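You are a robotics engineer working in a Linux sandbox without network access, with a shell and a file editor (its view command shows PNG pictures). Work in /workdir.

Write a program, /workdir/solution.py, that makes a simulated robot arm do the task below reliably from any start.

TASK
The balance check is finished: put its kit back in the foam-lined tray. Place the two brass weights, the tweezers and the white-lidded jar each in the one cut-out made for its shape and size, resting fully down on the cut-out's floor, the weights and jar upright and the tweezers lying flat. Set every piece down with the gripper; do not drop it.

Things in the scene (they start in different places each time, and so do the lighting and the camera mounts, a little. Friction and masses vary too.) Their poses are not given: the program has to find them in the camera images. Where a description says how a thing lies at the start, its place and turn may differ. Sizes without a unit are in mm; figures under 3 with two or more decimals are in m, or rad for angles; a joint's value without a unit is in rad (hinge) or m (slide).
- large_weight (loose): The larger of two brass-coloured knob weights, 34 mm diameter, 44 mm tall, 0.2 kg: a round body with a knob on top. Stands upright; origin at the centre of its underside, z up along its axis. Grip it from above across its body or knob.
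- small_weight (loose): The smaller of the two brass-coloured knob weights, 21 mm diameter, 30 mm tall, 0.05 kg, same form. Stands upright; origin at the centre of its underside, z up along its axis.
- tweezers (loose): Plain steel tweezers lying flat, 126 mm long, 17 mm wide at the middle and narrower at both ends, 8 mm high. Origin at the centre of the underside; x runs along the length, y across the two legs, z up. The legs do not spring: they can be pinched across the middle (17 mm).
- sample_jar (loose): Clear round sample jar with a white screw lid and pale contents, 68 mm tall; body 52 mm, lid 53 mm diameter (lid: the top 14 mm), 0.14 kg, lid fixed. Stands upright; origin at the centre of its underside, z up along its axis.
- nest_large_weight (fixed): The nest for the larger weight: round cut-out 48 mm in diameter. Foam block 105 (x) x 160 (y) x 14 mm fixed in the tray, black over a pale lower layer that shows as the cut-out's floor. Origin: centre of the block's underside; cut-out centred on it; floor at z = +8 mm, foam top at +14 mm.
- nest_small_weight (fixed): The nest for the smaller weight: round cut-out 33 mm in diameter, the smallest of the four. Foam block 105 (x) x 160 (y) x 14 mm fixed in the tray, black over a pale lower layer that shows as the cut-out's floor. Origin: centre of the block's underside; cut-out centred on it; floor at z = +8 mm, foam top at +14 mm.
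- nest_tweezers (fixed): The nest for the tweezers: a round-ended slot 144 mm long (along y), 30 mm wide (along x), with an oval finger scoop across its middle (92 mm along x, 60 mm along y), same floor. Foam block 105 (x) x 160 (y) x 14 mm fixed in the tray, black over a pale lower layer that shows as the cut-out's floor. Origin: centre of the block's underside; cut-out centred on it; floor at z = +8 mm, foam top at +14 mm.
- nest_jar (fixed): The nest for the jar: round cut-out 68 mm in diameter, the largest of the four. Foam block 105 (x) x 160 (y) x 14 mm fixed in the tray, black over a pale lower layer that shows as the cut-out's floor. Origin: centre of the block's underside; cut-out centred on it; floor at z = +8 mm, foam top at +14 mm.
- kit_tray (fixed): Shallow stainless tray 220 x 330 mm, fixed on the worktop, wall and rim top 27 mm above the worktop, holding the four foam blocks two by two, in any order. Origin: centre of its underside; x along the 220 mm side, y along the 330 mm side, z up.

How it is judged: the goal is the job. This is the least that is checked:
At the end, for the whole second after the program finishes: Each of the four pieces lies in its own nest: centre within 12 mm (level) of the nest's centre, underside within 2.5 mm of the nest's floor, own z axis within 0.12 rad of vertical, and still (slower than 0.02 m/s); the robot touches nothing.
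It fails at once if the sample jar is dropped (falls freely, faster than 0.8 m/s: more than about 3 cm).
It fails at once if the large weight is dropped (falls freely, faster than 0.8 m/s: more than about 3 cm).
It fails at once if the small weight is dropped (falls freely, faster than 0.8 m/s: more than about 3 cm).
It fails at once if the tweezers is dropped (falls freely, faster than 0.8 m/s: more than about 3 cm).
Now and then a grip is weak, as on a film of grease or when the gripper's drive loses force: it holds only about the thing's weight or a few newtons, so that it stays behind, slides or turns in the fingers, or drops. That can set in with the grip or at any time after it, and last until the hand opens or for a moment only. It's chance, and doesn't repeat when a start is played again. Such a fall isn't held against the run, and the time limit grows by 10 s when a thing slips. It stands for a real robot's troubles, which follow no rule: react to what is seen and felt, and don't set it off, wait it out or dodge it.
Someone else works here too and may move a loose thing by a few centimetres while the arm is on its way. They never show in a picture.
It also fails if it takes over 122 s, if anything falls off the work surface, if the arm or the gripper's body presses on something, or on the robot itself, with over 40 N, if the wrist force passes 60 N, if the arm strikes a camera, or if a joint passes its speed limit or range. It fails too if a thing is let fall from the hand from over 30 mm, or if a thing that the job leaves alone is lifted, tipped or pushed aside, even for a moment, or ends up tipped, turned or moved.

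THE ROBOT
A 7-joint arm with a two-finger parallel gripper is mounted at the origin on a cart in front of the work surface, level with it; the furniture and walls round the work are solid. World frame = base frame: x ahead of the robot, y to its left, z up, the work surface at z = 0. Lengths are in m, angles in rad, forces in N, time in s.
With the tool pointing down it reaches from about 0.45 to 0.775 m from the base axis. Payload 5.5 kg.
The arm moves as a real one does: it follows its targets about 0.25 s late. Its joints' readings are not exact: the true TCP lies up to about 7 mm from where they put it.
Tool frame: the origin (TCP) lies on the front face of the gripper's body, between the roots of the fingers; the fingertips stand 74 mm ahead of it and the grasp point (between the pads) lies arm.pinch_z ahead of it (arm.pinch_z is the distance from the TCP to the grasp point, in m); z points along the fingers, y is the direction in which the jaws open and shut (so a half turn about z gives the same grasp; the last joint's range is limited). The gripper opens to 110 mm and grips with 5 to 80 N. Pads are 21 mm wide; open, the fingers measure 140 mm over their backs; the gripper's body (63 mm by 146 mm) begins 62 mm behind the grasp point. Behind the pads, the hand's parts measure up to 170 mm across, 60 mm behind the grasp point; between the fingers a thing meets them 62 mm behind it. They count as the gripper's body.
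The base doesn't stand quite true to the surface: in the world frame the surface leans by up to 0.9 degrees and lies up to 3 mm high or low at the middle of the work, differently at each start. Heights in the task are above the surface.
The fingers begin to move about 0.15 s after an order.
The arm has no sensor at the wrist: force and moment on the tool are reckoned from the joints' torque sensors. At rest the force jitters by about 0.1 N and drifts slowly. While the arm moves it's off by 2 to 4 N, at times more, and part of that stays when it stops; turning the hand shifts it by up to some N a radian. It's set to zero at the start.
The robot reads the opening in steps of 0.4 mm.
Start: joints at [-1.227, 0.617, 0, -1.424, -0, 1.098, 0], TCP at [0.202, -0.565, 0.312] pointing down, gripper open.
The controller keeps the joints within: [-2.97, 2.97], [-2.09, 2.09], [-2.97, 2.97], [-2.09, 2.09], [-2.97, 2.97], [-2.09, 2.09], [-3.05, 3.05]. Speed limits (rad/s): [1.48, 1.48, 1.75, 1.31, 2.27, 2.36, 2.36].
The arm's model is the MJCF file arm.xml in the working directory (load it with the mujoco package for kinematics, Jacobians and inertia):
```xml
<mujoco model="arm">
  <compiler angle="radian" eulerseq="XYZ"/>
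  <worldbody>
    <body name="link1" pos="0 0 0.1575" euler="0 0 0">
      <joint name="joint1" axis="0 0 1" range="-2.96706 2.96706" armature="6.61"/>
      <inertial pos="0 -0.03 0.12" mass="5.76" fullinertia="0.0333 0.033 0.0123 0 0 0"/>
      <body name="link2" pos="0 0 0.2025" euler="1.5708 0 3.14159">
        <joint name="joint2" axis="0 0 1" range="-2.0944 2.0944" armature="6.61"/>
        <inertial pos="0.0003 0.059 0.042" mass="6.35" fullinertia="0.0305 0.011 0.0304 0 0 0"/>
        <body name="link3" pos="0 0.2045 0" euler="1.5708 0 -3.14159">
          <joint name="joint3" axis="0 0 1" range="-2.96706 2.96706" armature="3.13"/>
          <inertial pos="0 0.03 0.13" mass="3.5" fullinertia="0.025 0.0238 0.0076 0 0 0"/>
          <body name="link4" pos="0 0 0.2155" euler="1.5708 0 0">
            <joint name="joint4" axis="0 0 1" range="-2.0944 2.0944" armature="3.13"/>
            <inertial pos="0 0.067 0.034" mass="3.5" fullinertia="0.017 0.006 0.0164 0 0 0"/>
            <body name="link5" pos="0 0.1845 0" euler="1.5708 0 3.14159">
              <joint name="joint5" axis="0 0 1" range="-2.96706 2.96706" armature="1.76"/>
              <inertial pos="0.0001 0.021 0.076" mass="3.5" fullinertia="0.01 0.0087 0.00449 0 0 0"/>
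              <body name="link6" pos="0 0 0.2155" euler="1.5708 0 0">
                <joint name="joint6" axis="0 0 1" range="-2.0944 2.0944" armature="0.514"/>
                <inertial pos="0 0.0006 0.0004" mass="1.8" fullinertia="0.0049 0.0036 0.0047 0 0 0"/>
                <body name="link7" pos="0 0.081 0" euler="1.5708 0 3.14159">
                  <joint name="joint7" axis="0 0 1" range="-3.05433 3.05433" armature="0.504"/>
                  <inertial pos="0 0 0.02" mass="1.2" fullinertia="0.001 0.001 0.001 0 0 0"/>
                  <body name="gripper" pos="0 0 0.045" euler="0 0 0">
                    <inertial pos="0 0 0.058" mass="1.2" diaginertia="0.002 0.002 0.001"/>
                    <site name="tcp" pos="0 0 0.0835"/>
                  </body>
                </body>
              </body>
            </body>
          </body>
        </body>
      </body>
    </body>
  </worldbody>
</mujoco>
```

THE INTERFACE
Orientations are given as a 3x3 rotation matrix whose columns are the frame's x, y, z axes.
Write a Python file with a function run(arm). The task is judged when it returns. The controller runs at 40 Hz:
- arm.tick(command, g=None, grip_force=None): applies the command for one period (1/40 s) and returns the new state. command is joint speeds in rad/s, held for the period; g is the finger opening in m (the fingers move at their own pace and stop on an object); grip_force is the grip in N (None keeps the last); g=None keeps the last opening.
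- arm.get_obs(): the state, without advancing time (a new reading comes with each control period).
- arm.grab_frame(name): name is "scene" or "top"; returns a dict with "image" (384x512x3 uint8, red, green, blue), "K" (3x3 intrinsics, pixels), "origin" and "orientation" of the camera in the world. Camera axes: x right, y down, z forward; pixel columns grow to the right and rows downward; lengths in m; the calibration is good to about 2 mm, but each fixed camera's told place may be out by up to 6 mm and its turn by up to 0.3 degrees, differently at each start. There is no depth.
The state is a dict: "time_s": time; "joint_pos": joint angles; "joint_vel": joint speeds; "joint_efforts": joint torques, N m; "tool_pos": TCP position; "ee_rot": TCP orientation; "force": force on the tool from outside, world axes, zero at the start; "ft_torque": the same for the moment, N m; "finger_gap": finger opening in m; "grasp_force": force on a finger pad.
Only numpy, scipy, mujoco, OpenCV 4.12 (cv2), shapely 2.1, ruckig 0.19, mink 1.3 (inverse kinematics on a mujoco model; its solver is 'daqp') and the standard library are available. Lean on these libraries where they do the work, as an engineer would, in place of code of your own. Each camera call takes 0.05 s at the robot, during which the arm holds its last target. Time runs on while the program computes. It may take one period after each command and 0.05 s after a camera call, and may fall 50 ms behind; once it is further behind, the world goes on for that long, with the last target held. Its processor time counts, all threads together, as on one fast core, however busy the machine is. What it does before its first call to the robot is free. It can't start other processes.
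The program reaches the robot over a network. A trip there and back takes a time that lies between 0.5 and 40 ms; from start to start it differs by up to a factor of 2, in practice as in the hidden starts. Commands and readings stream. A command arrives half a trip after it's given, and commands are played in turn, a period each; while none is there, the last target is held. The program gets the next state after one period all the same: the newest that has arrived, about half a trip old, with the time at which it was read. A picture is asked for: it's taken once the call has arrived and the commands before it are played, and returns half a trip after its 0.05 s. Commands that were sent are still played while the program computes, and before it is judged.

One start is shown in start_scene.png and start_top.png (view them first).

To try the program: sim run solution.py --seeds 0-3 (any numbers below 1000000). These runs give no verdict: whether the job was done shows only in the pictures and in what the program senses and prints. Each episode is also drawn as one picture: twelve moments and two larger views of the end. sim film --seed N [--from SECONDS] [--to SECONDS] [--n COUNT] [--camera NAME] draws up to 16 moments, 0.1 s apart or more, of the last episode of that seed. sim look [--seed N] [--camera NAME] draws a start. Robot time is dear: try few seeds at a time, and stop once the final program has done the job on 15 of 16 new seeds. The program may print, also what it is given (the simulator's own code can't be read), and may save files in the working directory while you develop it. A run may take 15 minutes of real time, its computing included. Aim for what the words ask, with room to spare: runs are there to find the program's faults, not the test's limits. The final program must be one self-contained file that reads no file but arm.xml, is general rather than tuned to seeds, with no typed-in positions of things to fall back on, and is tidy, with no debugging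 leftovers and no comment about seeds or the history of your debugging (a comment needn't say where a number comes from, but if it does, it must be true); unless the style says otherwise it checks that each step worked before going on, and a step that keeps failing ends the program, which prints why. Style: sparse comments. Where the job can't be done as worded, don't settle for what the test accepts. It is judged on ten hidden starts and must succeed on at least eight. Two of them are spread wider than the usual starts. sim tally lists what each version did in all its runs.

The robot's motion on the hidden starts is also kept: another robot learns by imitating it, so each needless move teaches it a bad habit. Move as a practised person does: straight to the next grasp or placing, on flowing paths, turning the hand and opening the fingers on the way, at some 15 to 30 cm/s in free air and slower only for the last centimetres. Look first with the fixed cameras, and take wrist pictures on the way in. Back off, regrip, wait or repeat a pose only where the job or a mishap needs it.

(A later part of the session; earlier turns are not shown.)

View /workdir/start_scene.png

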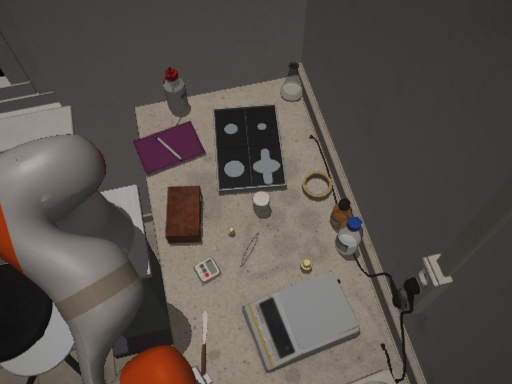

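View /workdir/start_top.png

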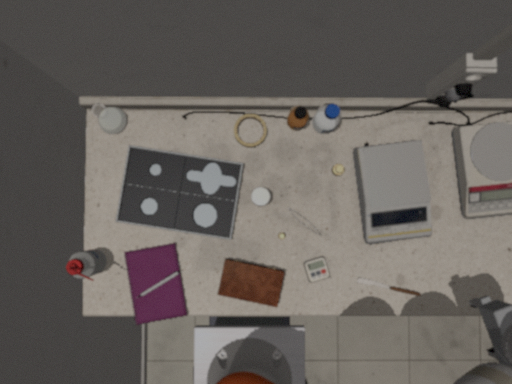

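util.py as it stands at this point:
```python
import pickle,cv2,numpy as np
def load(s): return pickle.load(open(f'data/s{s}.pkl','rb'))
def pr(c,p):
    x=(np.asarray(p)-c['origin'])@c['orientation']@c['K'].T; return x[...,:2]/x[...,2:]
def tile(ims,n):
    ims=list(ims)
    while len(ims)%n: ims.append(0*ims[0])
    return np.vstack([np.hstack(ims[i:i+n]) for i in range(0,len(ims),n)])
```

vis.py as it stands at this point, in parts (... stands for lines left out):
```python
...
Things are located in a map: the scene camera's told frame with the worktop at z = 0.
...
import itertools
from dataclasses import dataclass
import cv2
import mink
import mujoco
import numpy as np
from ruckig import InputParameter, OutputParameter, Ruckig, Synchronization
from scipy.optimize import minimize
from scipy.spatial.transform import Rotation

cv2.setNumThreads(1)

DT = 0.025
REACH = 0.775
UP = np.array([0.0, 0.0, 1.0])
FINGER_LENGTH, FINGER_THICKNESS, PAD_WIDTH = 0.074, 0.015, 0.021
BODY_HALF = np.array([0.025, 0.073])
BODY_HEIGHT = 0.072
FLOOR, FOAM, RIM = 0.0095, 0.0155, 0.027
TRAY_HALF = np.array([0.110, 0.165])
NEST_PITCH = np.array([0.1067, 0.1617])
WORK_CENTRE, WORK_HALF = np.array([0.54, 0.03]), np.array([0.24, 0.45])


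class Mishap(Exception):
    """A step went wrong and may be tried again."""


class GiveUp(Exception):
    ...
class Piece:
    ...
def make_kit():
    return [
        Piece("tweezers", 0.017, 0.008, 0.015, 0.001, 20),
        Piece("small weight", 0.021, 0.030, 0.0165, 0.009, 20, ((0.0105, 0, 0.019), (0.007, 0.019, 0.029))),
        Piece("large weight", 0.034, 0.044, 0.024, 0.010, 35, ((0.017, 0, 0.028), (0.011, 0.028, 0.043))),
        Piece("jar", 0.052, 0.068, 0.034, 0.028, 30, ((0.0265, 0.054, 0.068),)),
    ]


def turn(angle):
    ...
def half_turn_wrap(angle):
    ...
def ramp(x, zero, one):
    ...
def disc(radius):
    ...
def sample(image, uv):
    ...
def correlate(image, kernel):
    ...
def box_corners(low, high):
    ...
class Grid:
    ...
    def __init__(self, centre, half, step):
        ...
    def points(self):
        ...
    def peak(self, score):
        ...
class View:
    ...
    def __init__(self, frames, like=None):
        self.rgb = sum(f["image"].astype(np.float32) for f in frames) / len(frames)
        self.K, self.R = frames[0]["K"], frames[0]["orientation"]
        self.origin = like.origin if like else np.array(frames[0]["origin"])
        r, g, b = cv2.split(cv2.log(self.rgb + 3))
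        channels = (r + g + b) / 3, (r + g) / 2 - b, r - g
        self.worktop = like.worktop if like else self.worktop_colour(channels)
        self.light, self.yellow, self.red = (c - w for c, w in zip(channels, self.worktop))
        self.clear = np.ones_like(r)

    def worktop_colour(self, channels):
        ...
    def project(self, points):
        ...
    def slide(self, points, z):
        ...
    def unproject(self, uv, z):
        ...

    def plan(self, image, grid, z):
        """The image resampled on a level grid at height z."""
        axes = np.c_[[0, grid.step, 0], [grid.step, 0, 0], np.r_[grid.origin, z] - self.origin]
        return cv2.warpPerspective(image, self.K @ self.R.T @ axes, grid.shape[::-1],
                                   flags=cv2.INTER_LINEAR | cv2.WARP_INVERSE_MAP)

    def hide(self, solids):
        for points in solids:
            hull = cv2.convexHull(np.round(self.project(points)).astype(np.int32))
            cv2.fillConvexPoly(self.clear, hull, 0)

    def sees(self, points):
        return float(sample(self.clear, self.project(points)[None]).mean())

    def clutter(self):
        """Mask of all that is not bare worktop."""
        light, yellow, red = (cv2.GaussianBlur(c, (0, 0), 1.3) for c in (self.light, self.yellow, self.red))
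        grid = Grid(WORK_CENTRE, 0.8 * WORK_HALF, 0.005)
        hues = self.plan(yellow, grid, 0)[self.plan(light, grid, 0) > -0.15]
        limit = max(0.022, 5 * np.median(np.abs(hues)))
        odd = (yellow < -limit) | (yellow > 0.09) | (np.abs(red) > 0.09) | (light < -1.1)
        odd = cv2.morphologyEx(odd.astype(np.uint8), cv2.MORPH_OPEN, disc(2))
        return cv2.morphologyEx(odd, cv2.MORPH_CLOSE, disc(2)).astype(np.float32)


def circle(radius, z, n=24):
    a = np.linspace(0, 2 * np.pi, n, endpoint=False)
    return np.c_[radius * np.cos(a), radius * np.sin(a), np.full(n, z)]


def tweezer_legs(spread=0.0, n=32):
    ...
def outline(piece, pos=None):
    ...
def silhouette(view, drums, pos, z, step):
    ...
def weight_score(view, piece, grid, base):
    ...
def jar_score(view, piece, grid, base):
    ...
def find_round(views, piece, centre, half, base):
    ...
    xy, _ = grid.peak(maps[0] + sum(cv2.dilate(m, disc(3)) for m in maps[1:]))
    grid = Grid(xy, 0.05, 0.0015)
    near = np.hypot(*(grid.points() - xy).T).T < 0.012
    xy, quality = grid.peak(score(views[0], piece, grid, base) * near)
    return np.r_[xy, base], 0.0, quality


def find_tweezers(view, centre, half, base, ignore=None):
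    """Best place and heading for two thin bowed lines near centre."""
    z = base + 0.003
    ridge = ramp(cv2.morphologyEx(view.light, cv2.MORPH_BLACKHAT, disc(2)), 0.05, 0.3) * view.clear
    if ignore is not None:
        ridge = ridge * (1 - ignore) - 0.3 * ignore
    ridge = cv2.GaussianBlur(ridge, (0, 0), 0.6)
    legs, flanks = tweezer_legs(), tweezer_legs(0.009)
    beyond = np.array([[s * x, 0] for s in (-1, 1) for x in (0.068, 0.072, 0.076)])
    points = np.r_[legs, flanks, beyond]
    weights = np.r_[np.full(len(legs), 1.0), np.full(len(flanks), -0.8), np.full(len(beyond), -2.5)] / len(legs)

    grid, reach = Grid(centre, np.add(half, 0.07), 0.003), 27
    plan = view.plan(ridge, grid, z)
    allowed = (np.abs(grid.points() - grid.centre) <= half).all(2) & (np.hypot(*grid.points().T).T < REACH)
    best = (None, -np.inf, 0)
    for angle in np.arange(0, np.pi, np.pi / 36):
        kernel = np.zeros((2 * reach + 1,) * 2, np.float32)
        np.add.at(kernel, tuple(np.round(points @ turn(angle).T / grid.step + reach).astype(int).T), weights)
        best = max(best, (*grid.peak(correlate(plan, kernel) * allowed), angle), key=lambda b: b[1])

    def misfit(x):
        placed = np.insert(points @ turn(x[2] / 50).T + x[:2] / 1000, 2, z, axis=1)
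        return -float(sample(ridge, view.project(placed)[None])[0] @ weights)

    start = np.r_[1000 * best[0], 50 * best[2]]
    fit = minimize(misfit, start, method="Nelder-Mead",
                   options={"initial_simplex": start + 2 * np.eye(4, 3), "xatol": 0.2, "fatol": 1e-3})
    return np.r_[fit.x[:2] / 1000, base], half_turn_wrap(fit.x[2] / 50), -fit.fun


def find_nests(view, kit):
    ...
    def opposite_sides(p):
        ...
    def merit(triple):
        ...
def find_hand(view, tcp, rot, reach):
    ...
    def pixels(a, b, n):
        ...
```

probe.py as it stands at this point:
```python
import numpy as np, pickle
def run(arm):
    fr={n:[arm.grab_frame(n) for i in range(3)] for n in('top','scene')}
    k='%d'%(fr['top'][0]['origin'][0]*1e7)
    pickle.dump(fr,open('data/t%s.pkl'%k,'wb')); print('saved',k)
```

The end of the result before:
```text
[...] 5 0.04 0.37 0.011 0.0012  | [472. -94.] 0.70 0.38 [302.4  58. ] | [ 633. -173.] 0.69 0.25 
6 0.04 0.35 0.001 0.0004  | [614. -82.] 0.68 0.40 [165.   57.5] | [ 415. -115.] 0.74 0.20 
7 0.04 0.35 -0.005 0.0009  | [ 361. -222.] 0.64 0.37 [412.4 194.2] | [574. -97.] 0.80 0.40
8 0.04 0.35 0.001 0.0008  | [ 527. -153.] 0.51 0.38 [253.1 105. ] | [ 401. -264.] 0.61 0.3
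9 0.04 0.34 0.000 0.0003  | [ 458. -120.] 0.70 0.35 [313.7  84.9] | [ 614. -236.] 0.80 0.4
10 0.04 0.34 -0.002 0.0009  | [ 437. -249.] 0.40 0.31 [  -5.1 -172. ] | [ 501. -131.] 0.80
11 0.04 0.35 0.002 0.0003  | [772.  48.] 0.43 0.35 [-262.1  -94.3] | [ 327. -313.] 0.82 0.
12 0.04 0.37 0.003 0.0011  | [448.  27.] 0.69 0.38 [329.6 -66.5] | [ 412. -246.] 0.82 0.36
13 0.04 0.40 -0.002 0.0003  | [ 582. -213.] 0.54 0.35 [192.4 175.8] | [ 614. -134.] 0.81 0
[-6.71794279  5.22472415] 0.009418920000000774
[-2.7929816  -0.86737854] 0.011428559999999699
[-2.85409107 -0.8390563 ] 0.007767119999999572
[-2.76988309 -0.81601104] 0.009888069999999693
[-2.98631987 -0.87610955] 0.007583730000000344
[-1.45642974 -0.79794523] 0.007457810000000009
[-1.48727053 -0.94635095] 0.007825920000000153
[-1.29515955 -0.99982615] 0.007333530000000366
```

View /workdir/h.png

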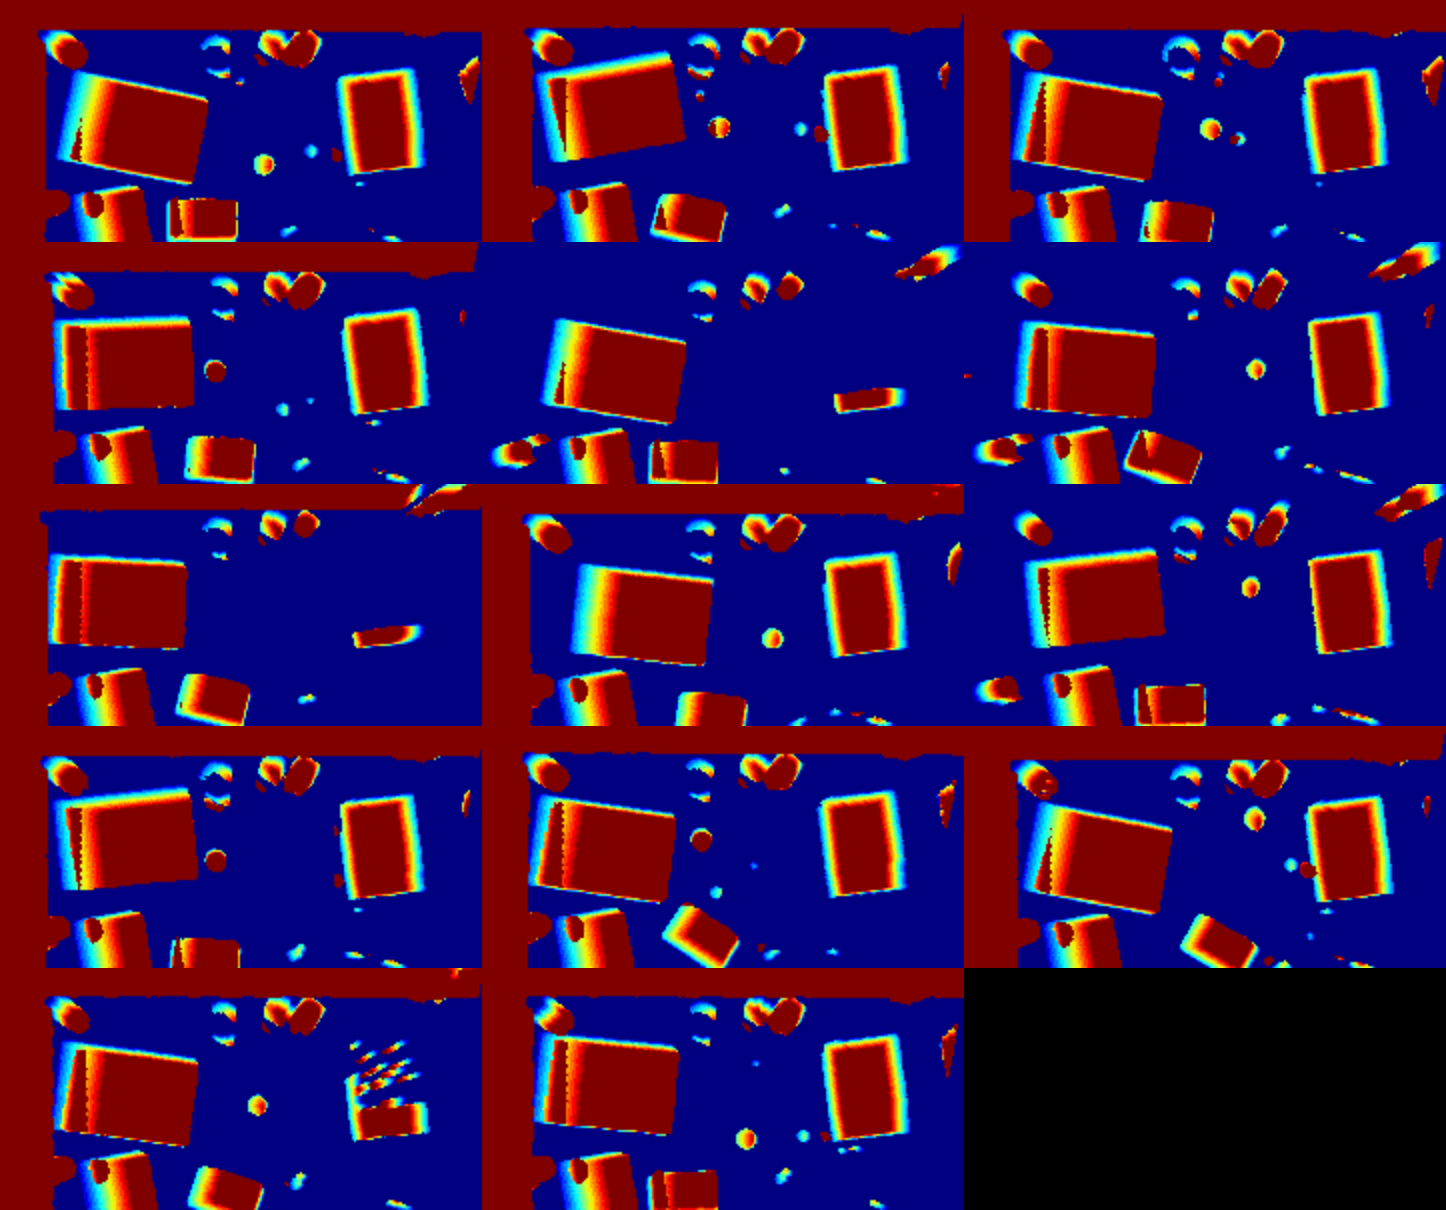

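```bash
cd /workdir; python - <<'E'
s=open('vis.py').read()
a=s.index("        odd = (yellow < -limit)"); b=s.index("def circle(")
s=s[:a]+'''        grey = (yellow < -limit) | ((yellow < -0.02) & (light < -0.1)) | (light < -1.1)
        odd = cv2.morphologyEx(grey.astype(np.uint8), cv2.MORPH_OPEN, disc(2))
        odd |= (yellow > 0.09) | (np.abs(red) > 0.09)
        return cv2.morphologyEx(odd, cv2.MORPH_CLOSE, disc(2)).astype(np.float32)


'''+s[b:]
a=s.index("    def hide(self"); b=s.index("    def clutter")
s=s[:a]+'''    def cover(self, solids):
        """Mask of the pixels that convex solids cover."""
        mask = np.zeros(self.light.shape, np.uint8)
        for points in solids:
            cv2.fillConvexPoly(mask, cv2.convexHull(np.round(self.project(points)).astype(np.int32)), 1)
        return mask

    def share_seen(self, points, solids):
        return 1 - float(sample(self.cover(solids), self.project(points)[None]).mean())

'''+s[b:]
s=s.replace("        self.clear = np.ones_like(r)\n","")
s=s.replace("def find_tweezers(view, centre, half, base, ignore=None):","def find_tweezers(view, centre, half, base, ignore, has_room):")
s=s.replace("0.05, 0.3) * view.clear\n    if ignore is not None:\n        ridge = ridge * (1 - ignore) - 0.3 * ignore\n    ridge = cv2.GaussianBlur(ridge, (0, 0), 0.6)","0.05, 0.22)\n    ridge = cv2.GaussianBlur(ridge * (1 - ignore), (0, 0), 0.6)")
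s=s.replace("(np.hypot(*grid.points().T).T < REACH)","has_room(grid.points())")
s=s.replace("0.001, 20)","0.001, 15)").replace("0.009, 20,","0.009, 15,").replace("0.010, 35","0.010, 22").replace("0.028, 30","0.028, 22")
open('vis.py','w').write(s)
E
cat > ctl.py <<'E'


# ---------------------------------------------------------------- the bench

class Bench:
    """Where the tray, the pieces and everything else stand."""

    def __init__(self, scene, top):
        self.scene, self.top, self.kit = scene, top, make_kit()
        nests, self.heading = find_nests(scene, self.kit)
        top.origin[:2] += (nests - find_nests(top, self.kit)[0]).mean(0)
        self.tray = nests.mean(0)
        for piece, nest in zip(self.kit, nests):
            piece.nest = np.r_[nest, FLOOR]
        self.grid = Grid((0.5, -0.05), (0.35, 0.6), 0.005)
        self.cells = self.grid.points()

        for piece in self.kit[1:]:
            self.accept(piece, find_round([scene, top], piece, WORK_CENTRE, WORK_HALF, 0))
        self.clutter = cv2.dilate(scene.clutter(), disc(1))
        self.map_heights()
        self.accept(self.kit[0], self.search(scene, self.kit[0], WORK_CENTRE, WORK_HALF, 0))

    @staticmethod
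    def accept(piece, found):
        if found is None or found[2] < MIN_QUALITY:
            raise GiveUp(f"the {piece.name} cannot be seen")
        piece.pos, piece.angle, _ = found

    def map_heights(self):
        """Upper bound on the height of unknown things: what looks occupied to both cameras."""
        tray = box_corners((*-TRAY_HALF - 0.008, 0), (*TRAY_HALF + 0.008, RIM))
        tray[:, :2] = tray[:, :2] @ turn(self.heading).T + self.tray
        known = [tray] + [self.solid(piece, 0.008) for piece in self.kit[1:]]
        masks = [(view, view.clutter() * (1 - view.cover(known))) for view in (self.scene, self.top)]
        self.clutter *= 1 - self.scene.cover(known)
        self.heights = np.zeros(self.grid.shape, np.float32)
        for z in np.arange(0, TALLEST, 0.01):
            self.heights[np.minimum(*(view.plan(mask, self.grid, z) for view, mask in masks)) > 0.5] = z + 0.01
        self.crowded = cv2.dilate(self.heights, disc(5)) > 0.1
        self.heights[self.in_tray(self.cells)] = RIM
        self.heights[self.in_tray(self.cells, -0.008)] = 0

    @staticmethod
    def solid(piece, margin):
        radius = piece.width / 2 + margin
        return np.vstack([circle(radius, 0), circle(radius, piece.height)]) + piece.pos

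    def in_tray(self, xy, margin=0.0):
        return (np.abs((xy - self.tray) @ turn(self.heading)) < TRAY_HALF + margin).all(-1)

    def has_room(self, xy):
        cell = np.clip(np.round((xy - self.grid.origin) / self.grid.step), 0, np.subtract(self.grid.shape, 1))
        return ~self.crowded[tuple(np.moveaxis(cell.astype(int), -1, 0))] & (np.linalg.norm(xy, axis=-1) < REACH)

    def search(self, view, piece, centre, half, base, arm=()):
        if piece.drums:
            return find_round([view], piece, centre, half, base)
        others = [self.solid(other, 0.004) for other in self.kit[1:]]
        return find_tweezers(view, centre, half, base, np.maximum(self.clutter, view.cover([*others, *arm])),
                             self.has_room)

    def obstacles(self, apart_from):
        """Places and heights of everything but one piece."""
        heights = self.heights.copy()
        for piece in self.kit:
            if piece is not apart_from:
                local = (self.cells - piece.pos[:2]) @ turn(piece.angle)
                half = (piece.width / 2 if piece.drums else TWEEZER_LENGTH / 2, piece.width / 2)
                under = ((local / np.add(half, 0.002)) ** 2).sum(2) < 1
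                heights[under] = np.maximum(heights[under], piece.pos[2] + piece.height)
        return self.cells[heights > 0], heights[heights > 0]


def hand_distances(cells, xy, yaw, gap, span=PAD_WIDTH):
    """Level distances from cells to the fingers (with a load of that span) and to the hand's body."""
    local = np.abs((cells - xy) @ turn(yaw))
    halves = (gap / 2 + FINGER_THICKNESS, span / 2), (max(0.073, gap / 2 + 0.032), 0.0315)
    return [np.hypot(*np.maximum(local - half, 0).T) + np.minimum((local - half).max(1), 0) for half in halves]


def clearance(obstacles, tip, yaw, gap):
    cells, heights = obstacles
    near = np.abs(cells - tip[:2]).max(1) < 0.13
    fingers, body = hand_distances(cells[near], tip[:2], yaw, gap)
    return min(fingers[heights[near] > tip[2] - 0.002].min(initial=1),
               body[heights[near] > tip[2] + FINGER_LENGTH - 0.006].min(initial=1))


def passing_height(obstacles, xy, yaw, gap, span, hang):
    """Fingertip height at which the hand and its load pass over what lies near."""
    cells, heights = obstacles
    near = np.abs(cells - xy).max(1) < 0.13
    fingers, body = hand_distances(cells[near], xy, yaw, gap, span)
    return PASSING_MARGIN + max(heights[near][fingers < 0.018].max(initial=0) + hang,
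                                heights[near][body < 0.012].max(initial=0) - FINGER_LENGTH)


class Field:
    """A smooth function of place on the bench, learnt from noisy samples (Kalman filter)."""

    def __init__(self, level, slope, bend, outputs):
        self.mean = np.zeros((6, outputs))
        self.cov = np.diag(np.array([level, slope, slope, bend, bend, bend]) ** 2)

    @staticmethod
    def terms(point):
        x, y = (point[:2] - WORK_CENTRE) / 0.3
        return np.array([1, x, y, x * x, x * y, y * y])

    def at(self, point):
        return self.terms(point) @ self.mean

    def doubt(self, terms):
        return float(np.sqrt(terms @ self.cov @ terms))

    def learn(self, terms, value, noise):
        """Takes in a sample unless it is an outlier."""
        surprise, variance = value - terms @ self.mean, self.doubt(terms) ** 2 + noise ** 2
        if np.abs(surprise).max() > 3.5 * np.sqrt(variance):
            return
        gain = self.cov @ terms / variance
        self.mean += np.outer(gain, surprise)
        self.cov -= np.outer(gain, gain) * variance


# ---------------------------------------------------------------- the arm

class Profile:
    """Jerk-limited motion of a few coordinates towards a goal that may change."""

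    def __init__(self, start, acceleration):
        n = len(start)
        self.ruckig, self.input, self.output = Ruckig(n, DT), InputParameter(n), OutputParameter(n)
        self.input.synchronization = Synchronization.Phase
        self.acceleration = acceleration
        self.reset(start)

    def reset(self, position):
        self.pos, self.vel, self.left = np.array(position, float), np.zeros(len(position)), 0.0
        self.input.current_position = list(self.pos)
        self.input.current_velocity = self.input.current_acceleration = list(self.vel)
        self.goal = None
        self.aim(self.pos, 1.0)

    def aim(self, goal, speed):
        goal = np.array(goal, float, ndmin=1)
        if self.goal is not None and np.abs(goal - self.goal).max() < 1e-5 and speed == self.speed:
            return
        self.goal, self.speed, self.left = goal, speed, max(self.left, DT)
        way = goal - self.pos
        share = np.maximum(np.abs(way) / max(np.linalg.norm(way), 1e-9), 0.5)
        self.input.target_position = list(goal)
        self.input.max_velocity = list(speed * share)
        self.input.max_acceleration = list(self.acceleration * share)
        self.input.max_jerk = list(7 * self.acceleration * share)

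    def advance(self):
        if self.left > 0:
            self.ruckig.update(self.input, self.output)
            self.output.pass_to_input(self.input)
            self.pos, self.vel = np.array(self.output.new_position), np.array(self.output.new_velocity)
            self.left = max(self.output.trajectory.duration - self.output.time, 0.0)


def attitude(angles):
    """Tool orientation for (heading of the jaws, tilt about the jaws' axis, tilt across it)."""
    down = np.array([[0.0, 1, 0], [1, 0, 0], [0, 0, -1]])
    return Rotation.from_euler("ZYX", [angles[0], angles[2], angles[1]]).as_matrix() @ down


class Robot:
    """Streams fingertip motion to the arm."""

    def __init__(self, arm):
        self.arm = arm
        self.model = mujoco.MjModel.from_xml_path("arm.xml")
        self.data = mujoco.MjData(self.model)
        self.ik = mink.Configuration(self.model)
        self.reach = mink.FrameTask("tcp", "site", position_cost=1.0, orientation_cost=0.3)
        self.elbow = mink.PostureTask(self.model, cost=[0, 0, 0.02, 0, 0, 0, 0])
        self.elbow.set_target(np.zeros(7))
        self.limits = [mink.ConfigurationLimit(self.model, min_distance_from_limits=0.012)]

        self.state = arm.get_obs()
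        self.sent = np.array(self.state["joint_pos"])
        self.ik.update(self.sent)
        rot = self.state["ee_rot"]
        self.xy, self.z = Profile(self.tip[:2], 0.8), Profile(self.tip[2:], 0.9)
        self.angles = Profile([np.arctan2(rot[1, 1], rot[0, 1]), 0, 0], 4.0)
        self.opening, self.force = self.gap, None
        self.lifts = [0.0] * 16

    @property
    def tip(self):
        return self.state["tool_pos"] + FINGER_LENGTH * self.state["ee_rot"][:, 2]

    @property
    def gap(self):
        return self.state["finger_gap"]

    @property
    def push(self):
        """Recent rise of the upward force on the hand."""
        return self.lifts[-1] - np.median(self.lifts[-16:-4])

    def step(self):
        profiles = self.xy, self.z, self.angles
        for profile in profiles:
            profile.advance()
        xy, z, angles = (p.pos + LEAD * p.vel for p in profiles)
        tip, rot = np.r_[xy, z], attitude(angles)
        wrist = tip - WRIST_TO_TIP * rot[:, 2]
        radius = np.hypot(*wrist[:2])
        least = np.sqrt(max(NEAREST_WRIST ** 2 - (wrist[2] - SHOULDER_HEIGHT) ** 2, 0))
        tip[:2] += max(least / radius - 1, 0) * wrist[:2]
        self.reach.set_target(mink.SE3.from_rotation_and_translation(
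            mink.SO3.from_matrix(rot), tip - FINGER_LENGTH * rot[:, 2]))
        for _ in range(2):
            self.ik.integrate_inplace(
                mink.solve_ik(self.ik, [self.reach, self.elbow], DT, "daqp", 1e-8, limits=self.limits), DT)
        speeds = (self.ik.q - self.sent) / DT
        speeds /= max(1.0, np.abs(speeds / JOINT_SPEEDS).max() / 0.9)
        self.sent += speeds * DT
        self.state = self.arm.tick(speeds, g=self.opening, grip_force=self.force)
        self.lifts = self.lifts[-15:] + [self.state["force"][2]]

    def picture(self, name):
        """A frame, and the tool's place and orientation when it was taken."""
        before = self.arm.get_obs()
        frame = self.arm.grab_frame(name)
        self.state = after = self.arm.get_obs()
        share = np.clip(1 - EXPOSURE_LAG / max(after["time_s"] - before["time_s"], 1e-3), 0, 1)
        self.pose_model(before["joint_pos"] + share * (after["joint_pos"] - before["joint_pos"]))
        return frame, self.data.site_xpos[0].copy(), self.data.site_xmat[0].reshape(3, 3).copy()

    def pose_model(self, joints):
        self.data.qpos[:] = joints
        mujoco.mj_kinematics(self.model, self.data)

    def solids(self):
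        """Convex bounds of the arm and hand as they stand."""
        self.pose_model(self.state["joint_pos"])
        ball = np.vstack([np.roll(circle(1, 0, 12), k, axis=1) for k in range(3)])
        shoulder, elbow, wrist, flange = (self.data.body(n).xpos for n in ("link2", "link4", "link6", "gripper"))
        links = ((shoulder, 0.11, elbow, 0.11), (elbow, 0.11, wrist, 0.10), (wrist, 0.08, flange, 0.055))
        return ([np.vstack([a + ra * ball, b + rb * ball]) for a, ra, b, rb in links]
                + hand_solids(self.tip, self.state["ee_rot"], self.gap))


def hand_solids(tip, rot, gap):
    w, g = PAD_WIDTH / 2, gap / 2
    boxes = [box_corners((*-BODY_HALF, -BODY_HEIGHT - FINGER_LENGTH), (*BODY_HALF, -FINGER_LENGTH))]
    boxes += [box_corners((-w, s * g, -FINGER_LENGTH), (w, s * (g + FINGER_THICKNESS), 0)) for s in (-1, 1)]
    return [tip + box @ rot.T for box in boxes]


# ---------------------------------------------------------------- the job

class Job:
    def __init__(self, arm):
        self.robot = Robot(arm)
        scene = View([arm.grab_frame("scene") for _ in range(2)])
        self.bench = Bench(scene, View([arm.grab_frame("top")]))
        self.drift = Field(0.008, 0.002, 0.0005, 2)     # where the hand is seen, less where the joints put it
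        self.level = Field(0.004, 0.003, 0.0005, 1)     # height of the worktop by the joints' readings
        self.leave = 0.0                                # fingertip height from which the hand may move sideways
        self.unchecked = None

    def to_arm(self, point):
        there = self.bench.scene.slide(point, point[2] + self.level.at(point)[0])
        return there - np.r_[self.drift.at(point), 0]

    def arm_solids(self):
        shift = np.r_[self.drift.at(self.robot.tip), 0]
        return [solid + shift for solid in self.robot.solids()]

    def look(self):
        """Takes a scene picture and learns from the hand in it."""
        frame, tcp, rot = self.robot.picture("scene")
        view = View([frame], self.bench.scene)
        terms, expected = Field.terms(tcp), tcp + np.r_[self.drift.at(tcp), 0]
        shift = find_hand(view, expected, rot, min(2.5 + 700 * self.drift.doubt(terms), 7))
        if shift is not None:
            seen = view.unproject(view.project(expected) + shift, tcp[2])
            speed = np.hypot(np.linalg.norm(self.robot.xy.vel), self.robot.z.vel[0])
            self.drift.learn(terms, (seen - tcp)[:2], 0.0007 + 0.008 * speed)
            LOG('hand', np.round(tcp*1e3), 'd', np.round((seen-tcp)[:2]*1e3,1), 'v %.2f'%speed)
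        else: LOG('no hand')
        return view

    def seen_enough(self, piece, solids, pos=None):
        return self.bench.scene.share_seen(outline(piece, pos), solids) > (0.9 if piece.drums else 0.75)

    def viewing_height(self, piece, angles, gap):
        """Lowest fingertip height over a piece at which the scene camera sees it."""
        rot = attitude(angles)
        for z in piece.pos[2] + piece.height + np.arange(0.005, 0.14, 0.005):
            if self.seen_enough(piece, hand_solids(np.r_[piece.pos[:2], z], rot, gap)):
                break
        return z

    def choose_yaw(self, piece, tip, gap, headings, start):
        """The cheapest reachable heading of the jaws, and the room the hand has there."""
        obstacles = self.bench.obstacles(piece)
        sight = tip - self.bench.scene.origin
        broadside = np.arctan2(sight[1], sight[0]) + np.pi / 2
        best = (np.inf,)
        for heading in headings:
            room = clearance(obstacles, tip, heading, gap)
            cost = 8 * max(1 - room / 0.022, 0) ** 2 + 0.8 * abs(half_turn_wrap(heading - broadside)) ** 2
            for yaw in half_turn_wrap(heading) + np.pi * np.arange(-1, 2):
                if abs(yaw - np.arctan2(tip[1], tip[0]) - np.pi / 2) < 2.95:
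                    best = min(best, (cost + 0.4 * abs(yaw - start), yaw, room))
        return best[1:]

    def plan_grasp(self, piece):
        tip, gap = piece.pos + piece.grip_height * UP, piece.width + 2 * JAW_ROOM
        start = self.robot.angles.pos[0]
        headings = start + np.arange(0, np.pi, np.pi / 24) if piece.drums else [piece.angle + np.pi / 2]
        yaw, room = self.choose_yaw(piece, tip, gap, headings, start)
        radius = np.hypot(*tip[:2])
        lean = max(NEAREST_WRIST + 0.003 - radius, 0) / WRIST_TO_TIP
        return np.r_[yaw, lean * np.array([-tip[1], tip[0]]) / radius @ turn(yaw)], gap, room

    def fly(self, piece, goal, angles, gap, hover, span=PAD_WIDTH, hang=0.0):
        """Arcs up, over what lies between and down to hover over goal(). Yields after each period."""
        robot, obstacles = self.robot, self.bench.obstacles(piece)
        start, end = np.r_[robot.xy.pos, robot.angles.pos[0]], np.r_[goal()[:2], angles[0]]
        length = np.linalg.norm((end - start)[:2])
        way = np.linspace(start, end, 3 + int(length / 0.025))
        to_end = np.linspace(length, 0, len(way))
        needed = np.array([passing_height(obstacles, w[:2], w[2], max(gap, robot.gap), span, hang) for w in way])
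        leave = min(max(self.leave, needed[to_end > length - 0.05].max()), needed.max() + self.leave)
        hover = max(hover, needed[to_end < 0.03].max())
        under_way = length < 0.004
        while True:
            under_way = under_way or robot.z.pos[0] + 0.15 * robot.z.vel[0] > leave - 0.002
            if under_way:
                self.leave = 0.0
                robot.xy.aim(goal()[:2], TRAVEL_SPEED)
                robot.angles.aim(angles, TURN_SPEED)
                robot.opening = robot.opening if hang else gap
            distance = np.linalg.norm(goal()[:2] - robot.xy.pos)
            cruise = max(needed[to_end < distance + 0.03].max(), hover, 0 if under_way else leave)
            left = max(robot.xy.left, robot.angles.left, distance / TRAVEL_SPEED if not under_way else 0)
            glide = hover + 0.12 * (left - 0.3)
            robot.z.aim(max(cruise, min(glide, max(robot.z.pos[0], cruise + 0.01))), RISE_SPEED)
            robot.step()
            yield
            left = max(robot.xy.left, robot.angles.left)
            if under_way and left < 0.25 + min(max(robot.z.pos[0] - hover, 0) / 0.25, 0.1):
                return

    def descend(self, goal, slow_from, depth):
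        """Goes down to depth below goal(), creeping from slow_from above it. Yields whether it touches."""
        robot = self.robot
        while True:
            target = goal()
            speed = np.clip(CREEP + 4.5 * (robot.z.pos[0] - target[2] - slow_from), CREEP, SINK_SPEED)
            robot.xy.aim(target[:2], 0.1)
            robot.z.aim(target[2] - depth, speed)
            robot.step()
            if robot.push > (TOUCH if speed < 0.06 else 2 * TOUCH):
                robot.z.reset(robot.tip[2:])
                LOG('touch push %.1f dz %.1f v %.3f'%(robot.push,(robot.tip[2]-target[2])*1e3,speed))
                yield True
                return
            yield False
            if robot.z.left == 0:
                return

    def has_moved(self, piece):
        """Looks at a piece again and updates its place."""
        view, solids = self.look(), self.arm_solids()
        pos, angle, quality = self.bench.search(view, piece, piece.pos, 0.07, piece.pos[2], solids)
        LOG('relook', piece.name, np.round((pos-piece.pos)[:2]*1e3,1), '%.3f q %.2f'%(angle-piece.angle, quality), 'tipz %.3f'%self.robot.tip[2])
        if quality < 0.7 * MIN_QUALITY:
            raise Mishap(f"lost sight of the {piece.name}")
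        moved = np.linalg.norm(pos - piece.pos) > 0.006 or abs(half_turn_wrap(angle - piece.angle)) > 0.1
        if moved or self.seen_enough(piece, solids):
            piece.pos, piece.angle = pos, angle
        return moved

    def approach(self, piece):
        """Brings the open fingers round a piece. False if it has been moved meanwhile."""
        robot = self.robot
        angles, gap, room = self.plan_grasp(piece)
        last_look = self.viewing_height(piece, angles, gap) + 0.012
        LOG('approach', piece.name, np.round(piece.pos*1e3), np.round(angles,2), 'room %.3f look %.3f'%(room,last_look))

        def goal():
            return self.to_arm(piece.pos + piece.grip_height * UP)

        hover = max(piece.pos[2] + piece.height + PASSING_MARGIN, last_look)
        for _ in self.fly(piece, goal, angles, gap, hover):
            self.check_stowed()
        by_touch = not piece.drums
        doubt = self.level.doubt(Field.terms(piece.pos))
        slow_from, depth = (2.2 * doubt, 0.015) if by_touch else (-0.008, 0.0)
        looked = touched = False
        for touched in self.descend(goal, slow_from, depth):
            if not looked and robot.tip[2] < last_look + 0.006:
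                looked = True
                if self.has_moved(piece):
                    self.leave = piece.pos[2] + piece.height + PASSING_MARGIN
                    return False
        self.leave = piece.pos[2] + piece.height + PASSING_MARGIN
        error = robot.tip[2] - goal()[2]
        if touched != by_touch or abs(error) > 3 * doubt + 0.004:
            raise Mishap(f"the fingers did not come down round the {piece.name}")
        if by_touch:
            self.level.learn(Field.terms(piece.pos), robot.tip[2] - piece.pos[2], 0.0005)
            robot.z.aim(robot.tip[2] + piece.grip_height, 0.02)
        return True

    def move_fingers(self, opening):
        """Orders an opening; returns the picture taken while the fingers get going."""
        robot = self.robot
        robot.opening = opening
        for _ in range(3):
            robot.step()
        view, gaps = self.look(), []
        while len(gaps) < 50:
            robot.step()
            gaps.append(robot.gap)
            squeezing = robot.state["grasp_force"] > 0.6 * robot.force and opening == 0
            if abs(robot.gap - opening) < 0.003 or (len(gaps) > 2 and squeezing and np.ptp(gaps[-3:]) < 0.0005):
                break
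        return view

    def grip(self, piece):
        robot = self.robot
        robot.force = piece.force
        self.move_fingers(0.0)
        LOG('grip gap %.1f f %.1f'%(robot.gap*1e3, robot.state['grasp_force']))
        if abs(robot.gap - piece.width) > 0.003:
            raise Mishap(f"the fingers closed to {1000 * robot.gap:.0f} mm, not on the {piece.name}")

    def stow(self, piece):
        robot, bench = self.robot, self.bench
        width, yaw = robot.gap, robot.angles.pos[0]
        held = robot.tip - self.to_arm(piece.pos)
        aside, hang = (held[:2] @ turn(yaw))[1], held[2]
        gap = piece.width + 0.014
        headings = yaw + np.arange(0, np.pi, np.pi / 24) if piece.drums else [bench.heading]
        yaw, room = self.choose_yaw(piece, piece.nest + hang * UP, gap, headings, yaw)
        angles = np.array([yaw, robot.angles.pos[1], 0])
        LOG('stow held', np.round(held*1e3,1), 'aside %.1f yaw %.2f room %.3f'%(aside*1e3,yaw,room))

        def goal():
            return self.to_arm(piece.nest) + np.r_[turn(yaw) @ [0, aside], hang]

        def check_hold():
            if abs(robot.gap - width) > 0.003:
                raise Mishap(f"the {piece.name} slipped")

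        span = piece.width if piece.drums else TWEEZER_LENGTH
        self.leave = piece.pos[2] + hang + 0.012
        for _ in self.fly(piece, goal, angles, gap, FOAM + hang + PASSING_MARGIN + 0.005, span, max(hang, 0.001)):
            check_hold()
        terms = Field.terms(piece.nest) - Field.terms(piece.pos)
        doubt = self.level.doubt(terms)
        looked = touched = False
        for touched in self.descend(goal, 2 * doubt + 0.001, 3 * doubt + 0.006):
            check_hold()
            if not looked and robot.xy.left < 0.05:
                looked = True
                self.look()
        if touched:
            self.level.learn(terms, terms @ self.level.mean + robot.tip[2] - goal()[2], 0.0007)
        piece.pos, piece.angle, piece.stowed = piece.nest, bench.heading + np.pi / 2, True
        view = self.move_fingers(gap)
        self.leave = max(FLOOR + piece.height + 0.008, self.viewing_height(piece, angles, gap) + 0.01)
        self.unchecked = piece

    def check_stowed(self):
        """Looks at the piece last set down as soon as the rising hand uncovers it."""
        piece = self.unchecked
        if piece and self.seen_enough(piece, self.arm_solids()):
            self.unchecked = None
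            pos, angle, quality = self.bench.search(self.look(), piece, piece.nest, 0.03, FLOOR, self.arm_solids())
            LOG('check', piece.name, np.round((pos-piece.nest)[:2]*1e3,1), '%.3f q %.2f'%(half_turn_wrap(angle-piece.angle), quality))

    def next_piece(self):
        left = [piece for piece in self.bench.kit if not piece.stowed]
        return max(left, key=lambda piece: min(self.plan_grasp(piece)[2], 0.008), default=None)

    def run(self):
        robot = self.robot
        while piece := self.next_piece():
            while not self.approach(piece):
                pass
            self.grip(piece)
            self.stow(piece)
        robot.z.aim(self.leave + 0.04, RISE_SPEED)
        while robot.z.left:
            robot.step()
            self.check_stowed()


def run(arm):
    try:
        Job(arm).run()
    except (GiveUp, Mishap) as reason:
        print(f"Stopped: {reason}.")
E
python - <<'E'
s=open('vis.py').read()
s=s.replace("REACH = 0.775\n","""REACH = 0.775
JOINT_SPEEDS = np.array([1.48, 1.48, 1.75, 1.31, 2.27, 2.36, 2.36])
SHOULDER_HEIGHT, WRIST_TO_TIP, NEAREST_WRIST = 0.36, 0.2835, 0.417
LEAD, EXPOSURE_LAG = 0.13, 0.05
TRAVEL_SPEED, RISE_SPEED, SINK_SPEED, CREEP, TURN_SPEED = 0.28, 0.2, 0.16, 0.014, 1.4
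TOUCH = 4.0
PASSING_MARGIN, JAW_ROOM, TALLEST = 0.018, 0.012, 0.16
MIN_QUALITY = 0.35
TWEEZER_LENGTH = 0.126
""")
open('vis.py','w').write(s)
E
cat > wrap.py <<'E'

import pickle, time, traceback
_A=None
def LOG(*a):
    if _A: print('%.2f'%_A.last['time_s'],*a)
class _W:
    def __init__(s,arm): s.a=arm; s.log=[]; s.fr=[]; s.last={'time_s':0}; s.pinch_z=arm.pinch_z
    def get_obs(s): s.last=s.a.get_obs(); return s.last
    def tick(s,c,g=None,grip_force=None): s.last=s.a.tick(c,g=g,grip_force=grip_force); s.log.append((np.array(c),g,s.last)); return s.last
    def grab_frame(s,n):
        b=s.a.get_obs(); f=s.a.grab_frame(n); s.fr.append((n,b,f,s.a.get_obs())); return f
def run(arm):
    global _A
    _A=w=_W(arm); job=None
    try:
        job=Job(w); job.run(); LOG('DONE')
    except Exception: LOG(traceback.format_exc()[-700:])
    if job:
        r=job.robot; n=len(w.log)
        if r.gap>.002 and r.opening==0:
            for _ in range(20): r.step()
        r.z.aim(.2,.25)
        while r.z.left>.3: r.step()
        r.xy.aim([.45,-.17],.35)
        while r.xy.left: r.step()
        T=View([w.grab_frame('top') for _ in range(2)],job.bench.top); nt,h=find_nests(job.bench.top,job.bench.kit)
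        for p,ne in list(zip(job.bench.kit,nt))[1:]:
            pos,_,q=find_round([T],p,ne,.02,FLOOR); print('TOP',p.name,np.round((pos[:2]-ne)*1e3,1),'%.2f'%q)
    k='%d'%(w.fr[0][2]['origin'][0]*1e7)
    pickle.dump((w.log,w.fr),open('data/t%s.pkl'%k,'wb')); print('saved',k)
E
cat > go.sh <<'E'
cat vis.py ctl.py wrap.py > dev.py
sim run dev.py --seeds $1 > o.txt; cat o.txt
python - <<'P'
import re,os
for s,k in re.findall(r'seed (\d+): .*?saved (\d+)',open('o.txt').read(),re.S): os.rename(f'data/t{k}.pkl',f'data/r{s}.pkl')
P
E
cat > t4.py <<'E'
from util import *
exec(open('vis.py').read()+open('ctl.py').read())
import time
cl=[]
for s in range(14):
    f=load(s); t=time.process_time(); b=Bench(View(f['scene'][:2]),View(f['top'][:1])); t=time.process_time()-t
    p=b.kit[0]; q=b.search(b.scene,p,p.pos,.03,0)[2]
    cv2.circle(b.clutter,tuple(b.scene.project(p.pos).astype(int)),26,1,-1); r=b.search(b.scene,p,WORK_CENTRE,WORK_HALF,0)
    print(s,'%.2f'%t,np.round(p.pos*1e3),'%.2f %.2f'%(q,r[2]),np.round(r[0]*1e3))
    cl.append(cv2.resize(cv2.applyColorMap((b.heights[::-1,::-1]*1500).astype(np.uint8),cv2.COLORMAP_JET),None,fx=2,fy=2))
cv2.imwrite('h.png',tile(cl,3))
E
OMP_NUM_THREADS=1 python t4.py
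```

View /workdir/h.png

```text
0 0.25 [543. -59.   0.] 0.47 0.35 [517.  65.   0.]
1 0.25 [ 477. -140.    0.] 0.65 0.43 [659.  79.   0.]
2 0.25 [555.   2.   0.] 0.69 0.48 [467.  99.   0.]
3 0.25 [ 582. -192.    0.] 0.57 0.50 [606.  89.   0.]
4 0.24 [552. -84.   0.] 0.68 0.54 [547.  56.   0.]
5 0.23 [472. -94.   0.] 0.73 0.53 [473.  95.   0.]
6 0.24 [614. -82.   0.] 0.75 0.53 [598. 102.   0.]
7 0.24 [ 361. -221.    0.] 0.71 0.52 [461.  -4.   0.]
8 0.24 [ 527. -154.    0.] 0.59 0.49 [634.  73.   0.]
9 0.24 [ 458. -120.    0.] 0.75 0.50 [477. 124.   0.]
10 0.24 [474. 101.   0.] 0.52 0.48 [ 437. -249.    0.]
11 0.24 [387. 155.   0.] 0.50 0.58 [420. 319.   0.]
12 0.23 [448.  27.   0.] 0.74 0.53 [573.  80.   0.]
13 0.24 [ 582. -213.    0.] 0.61 0.55 [596.  80.   0.]
```

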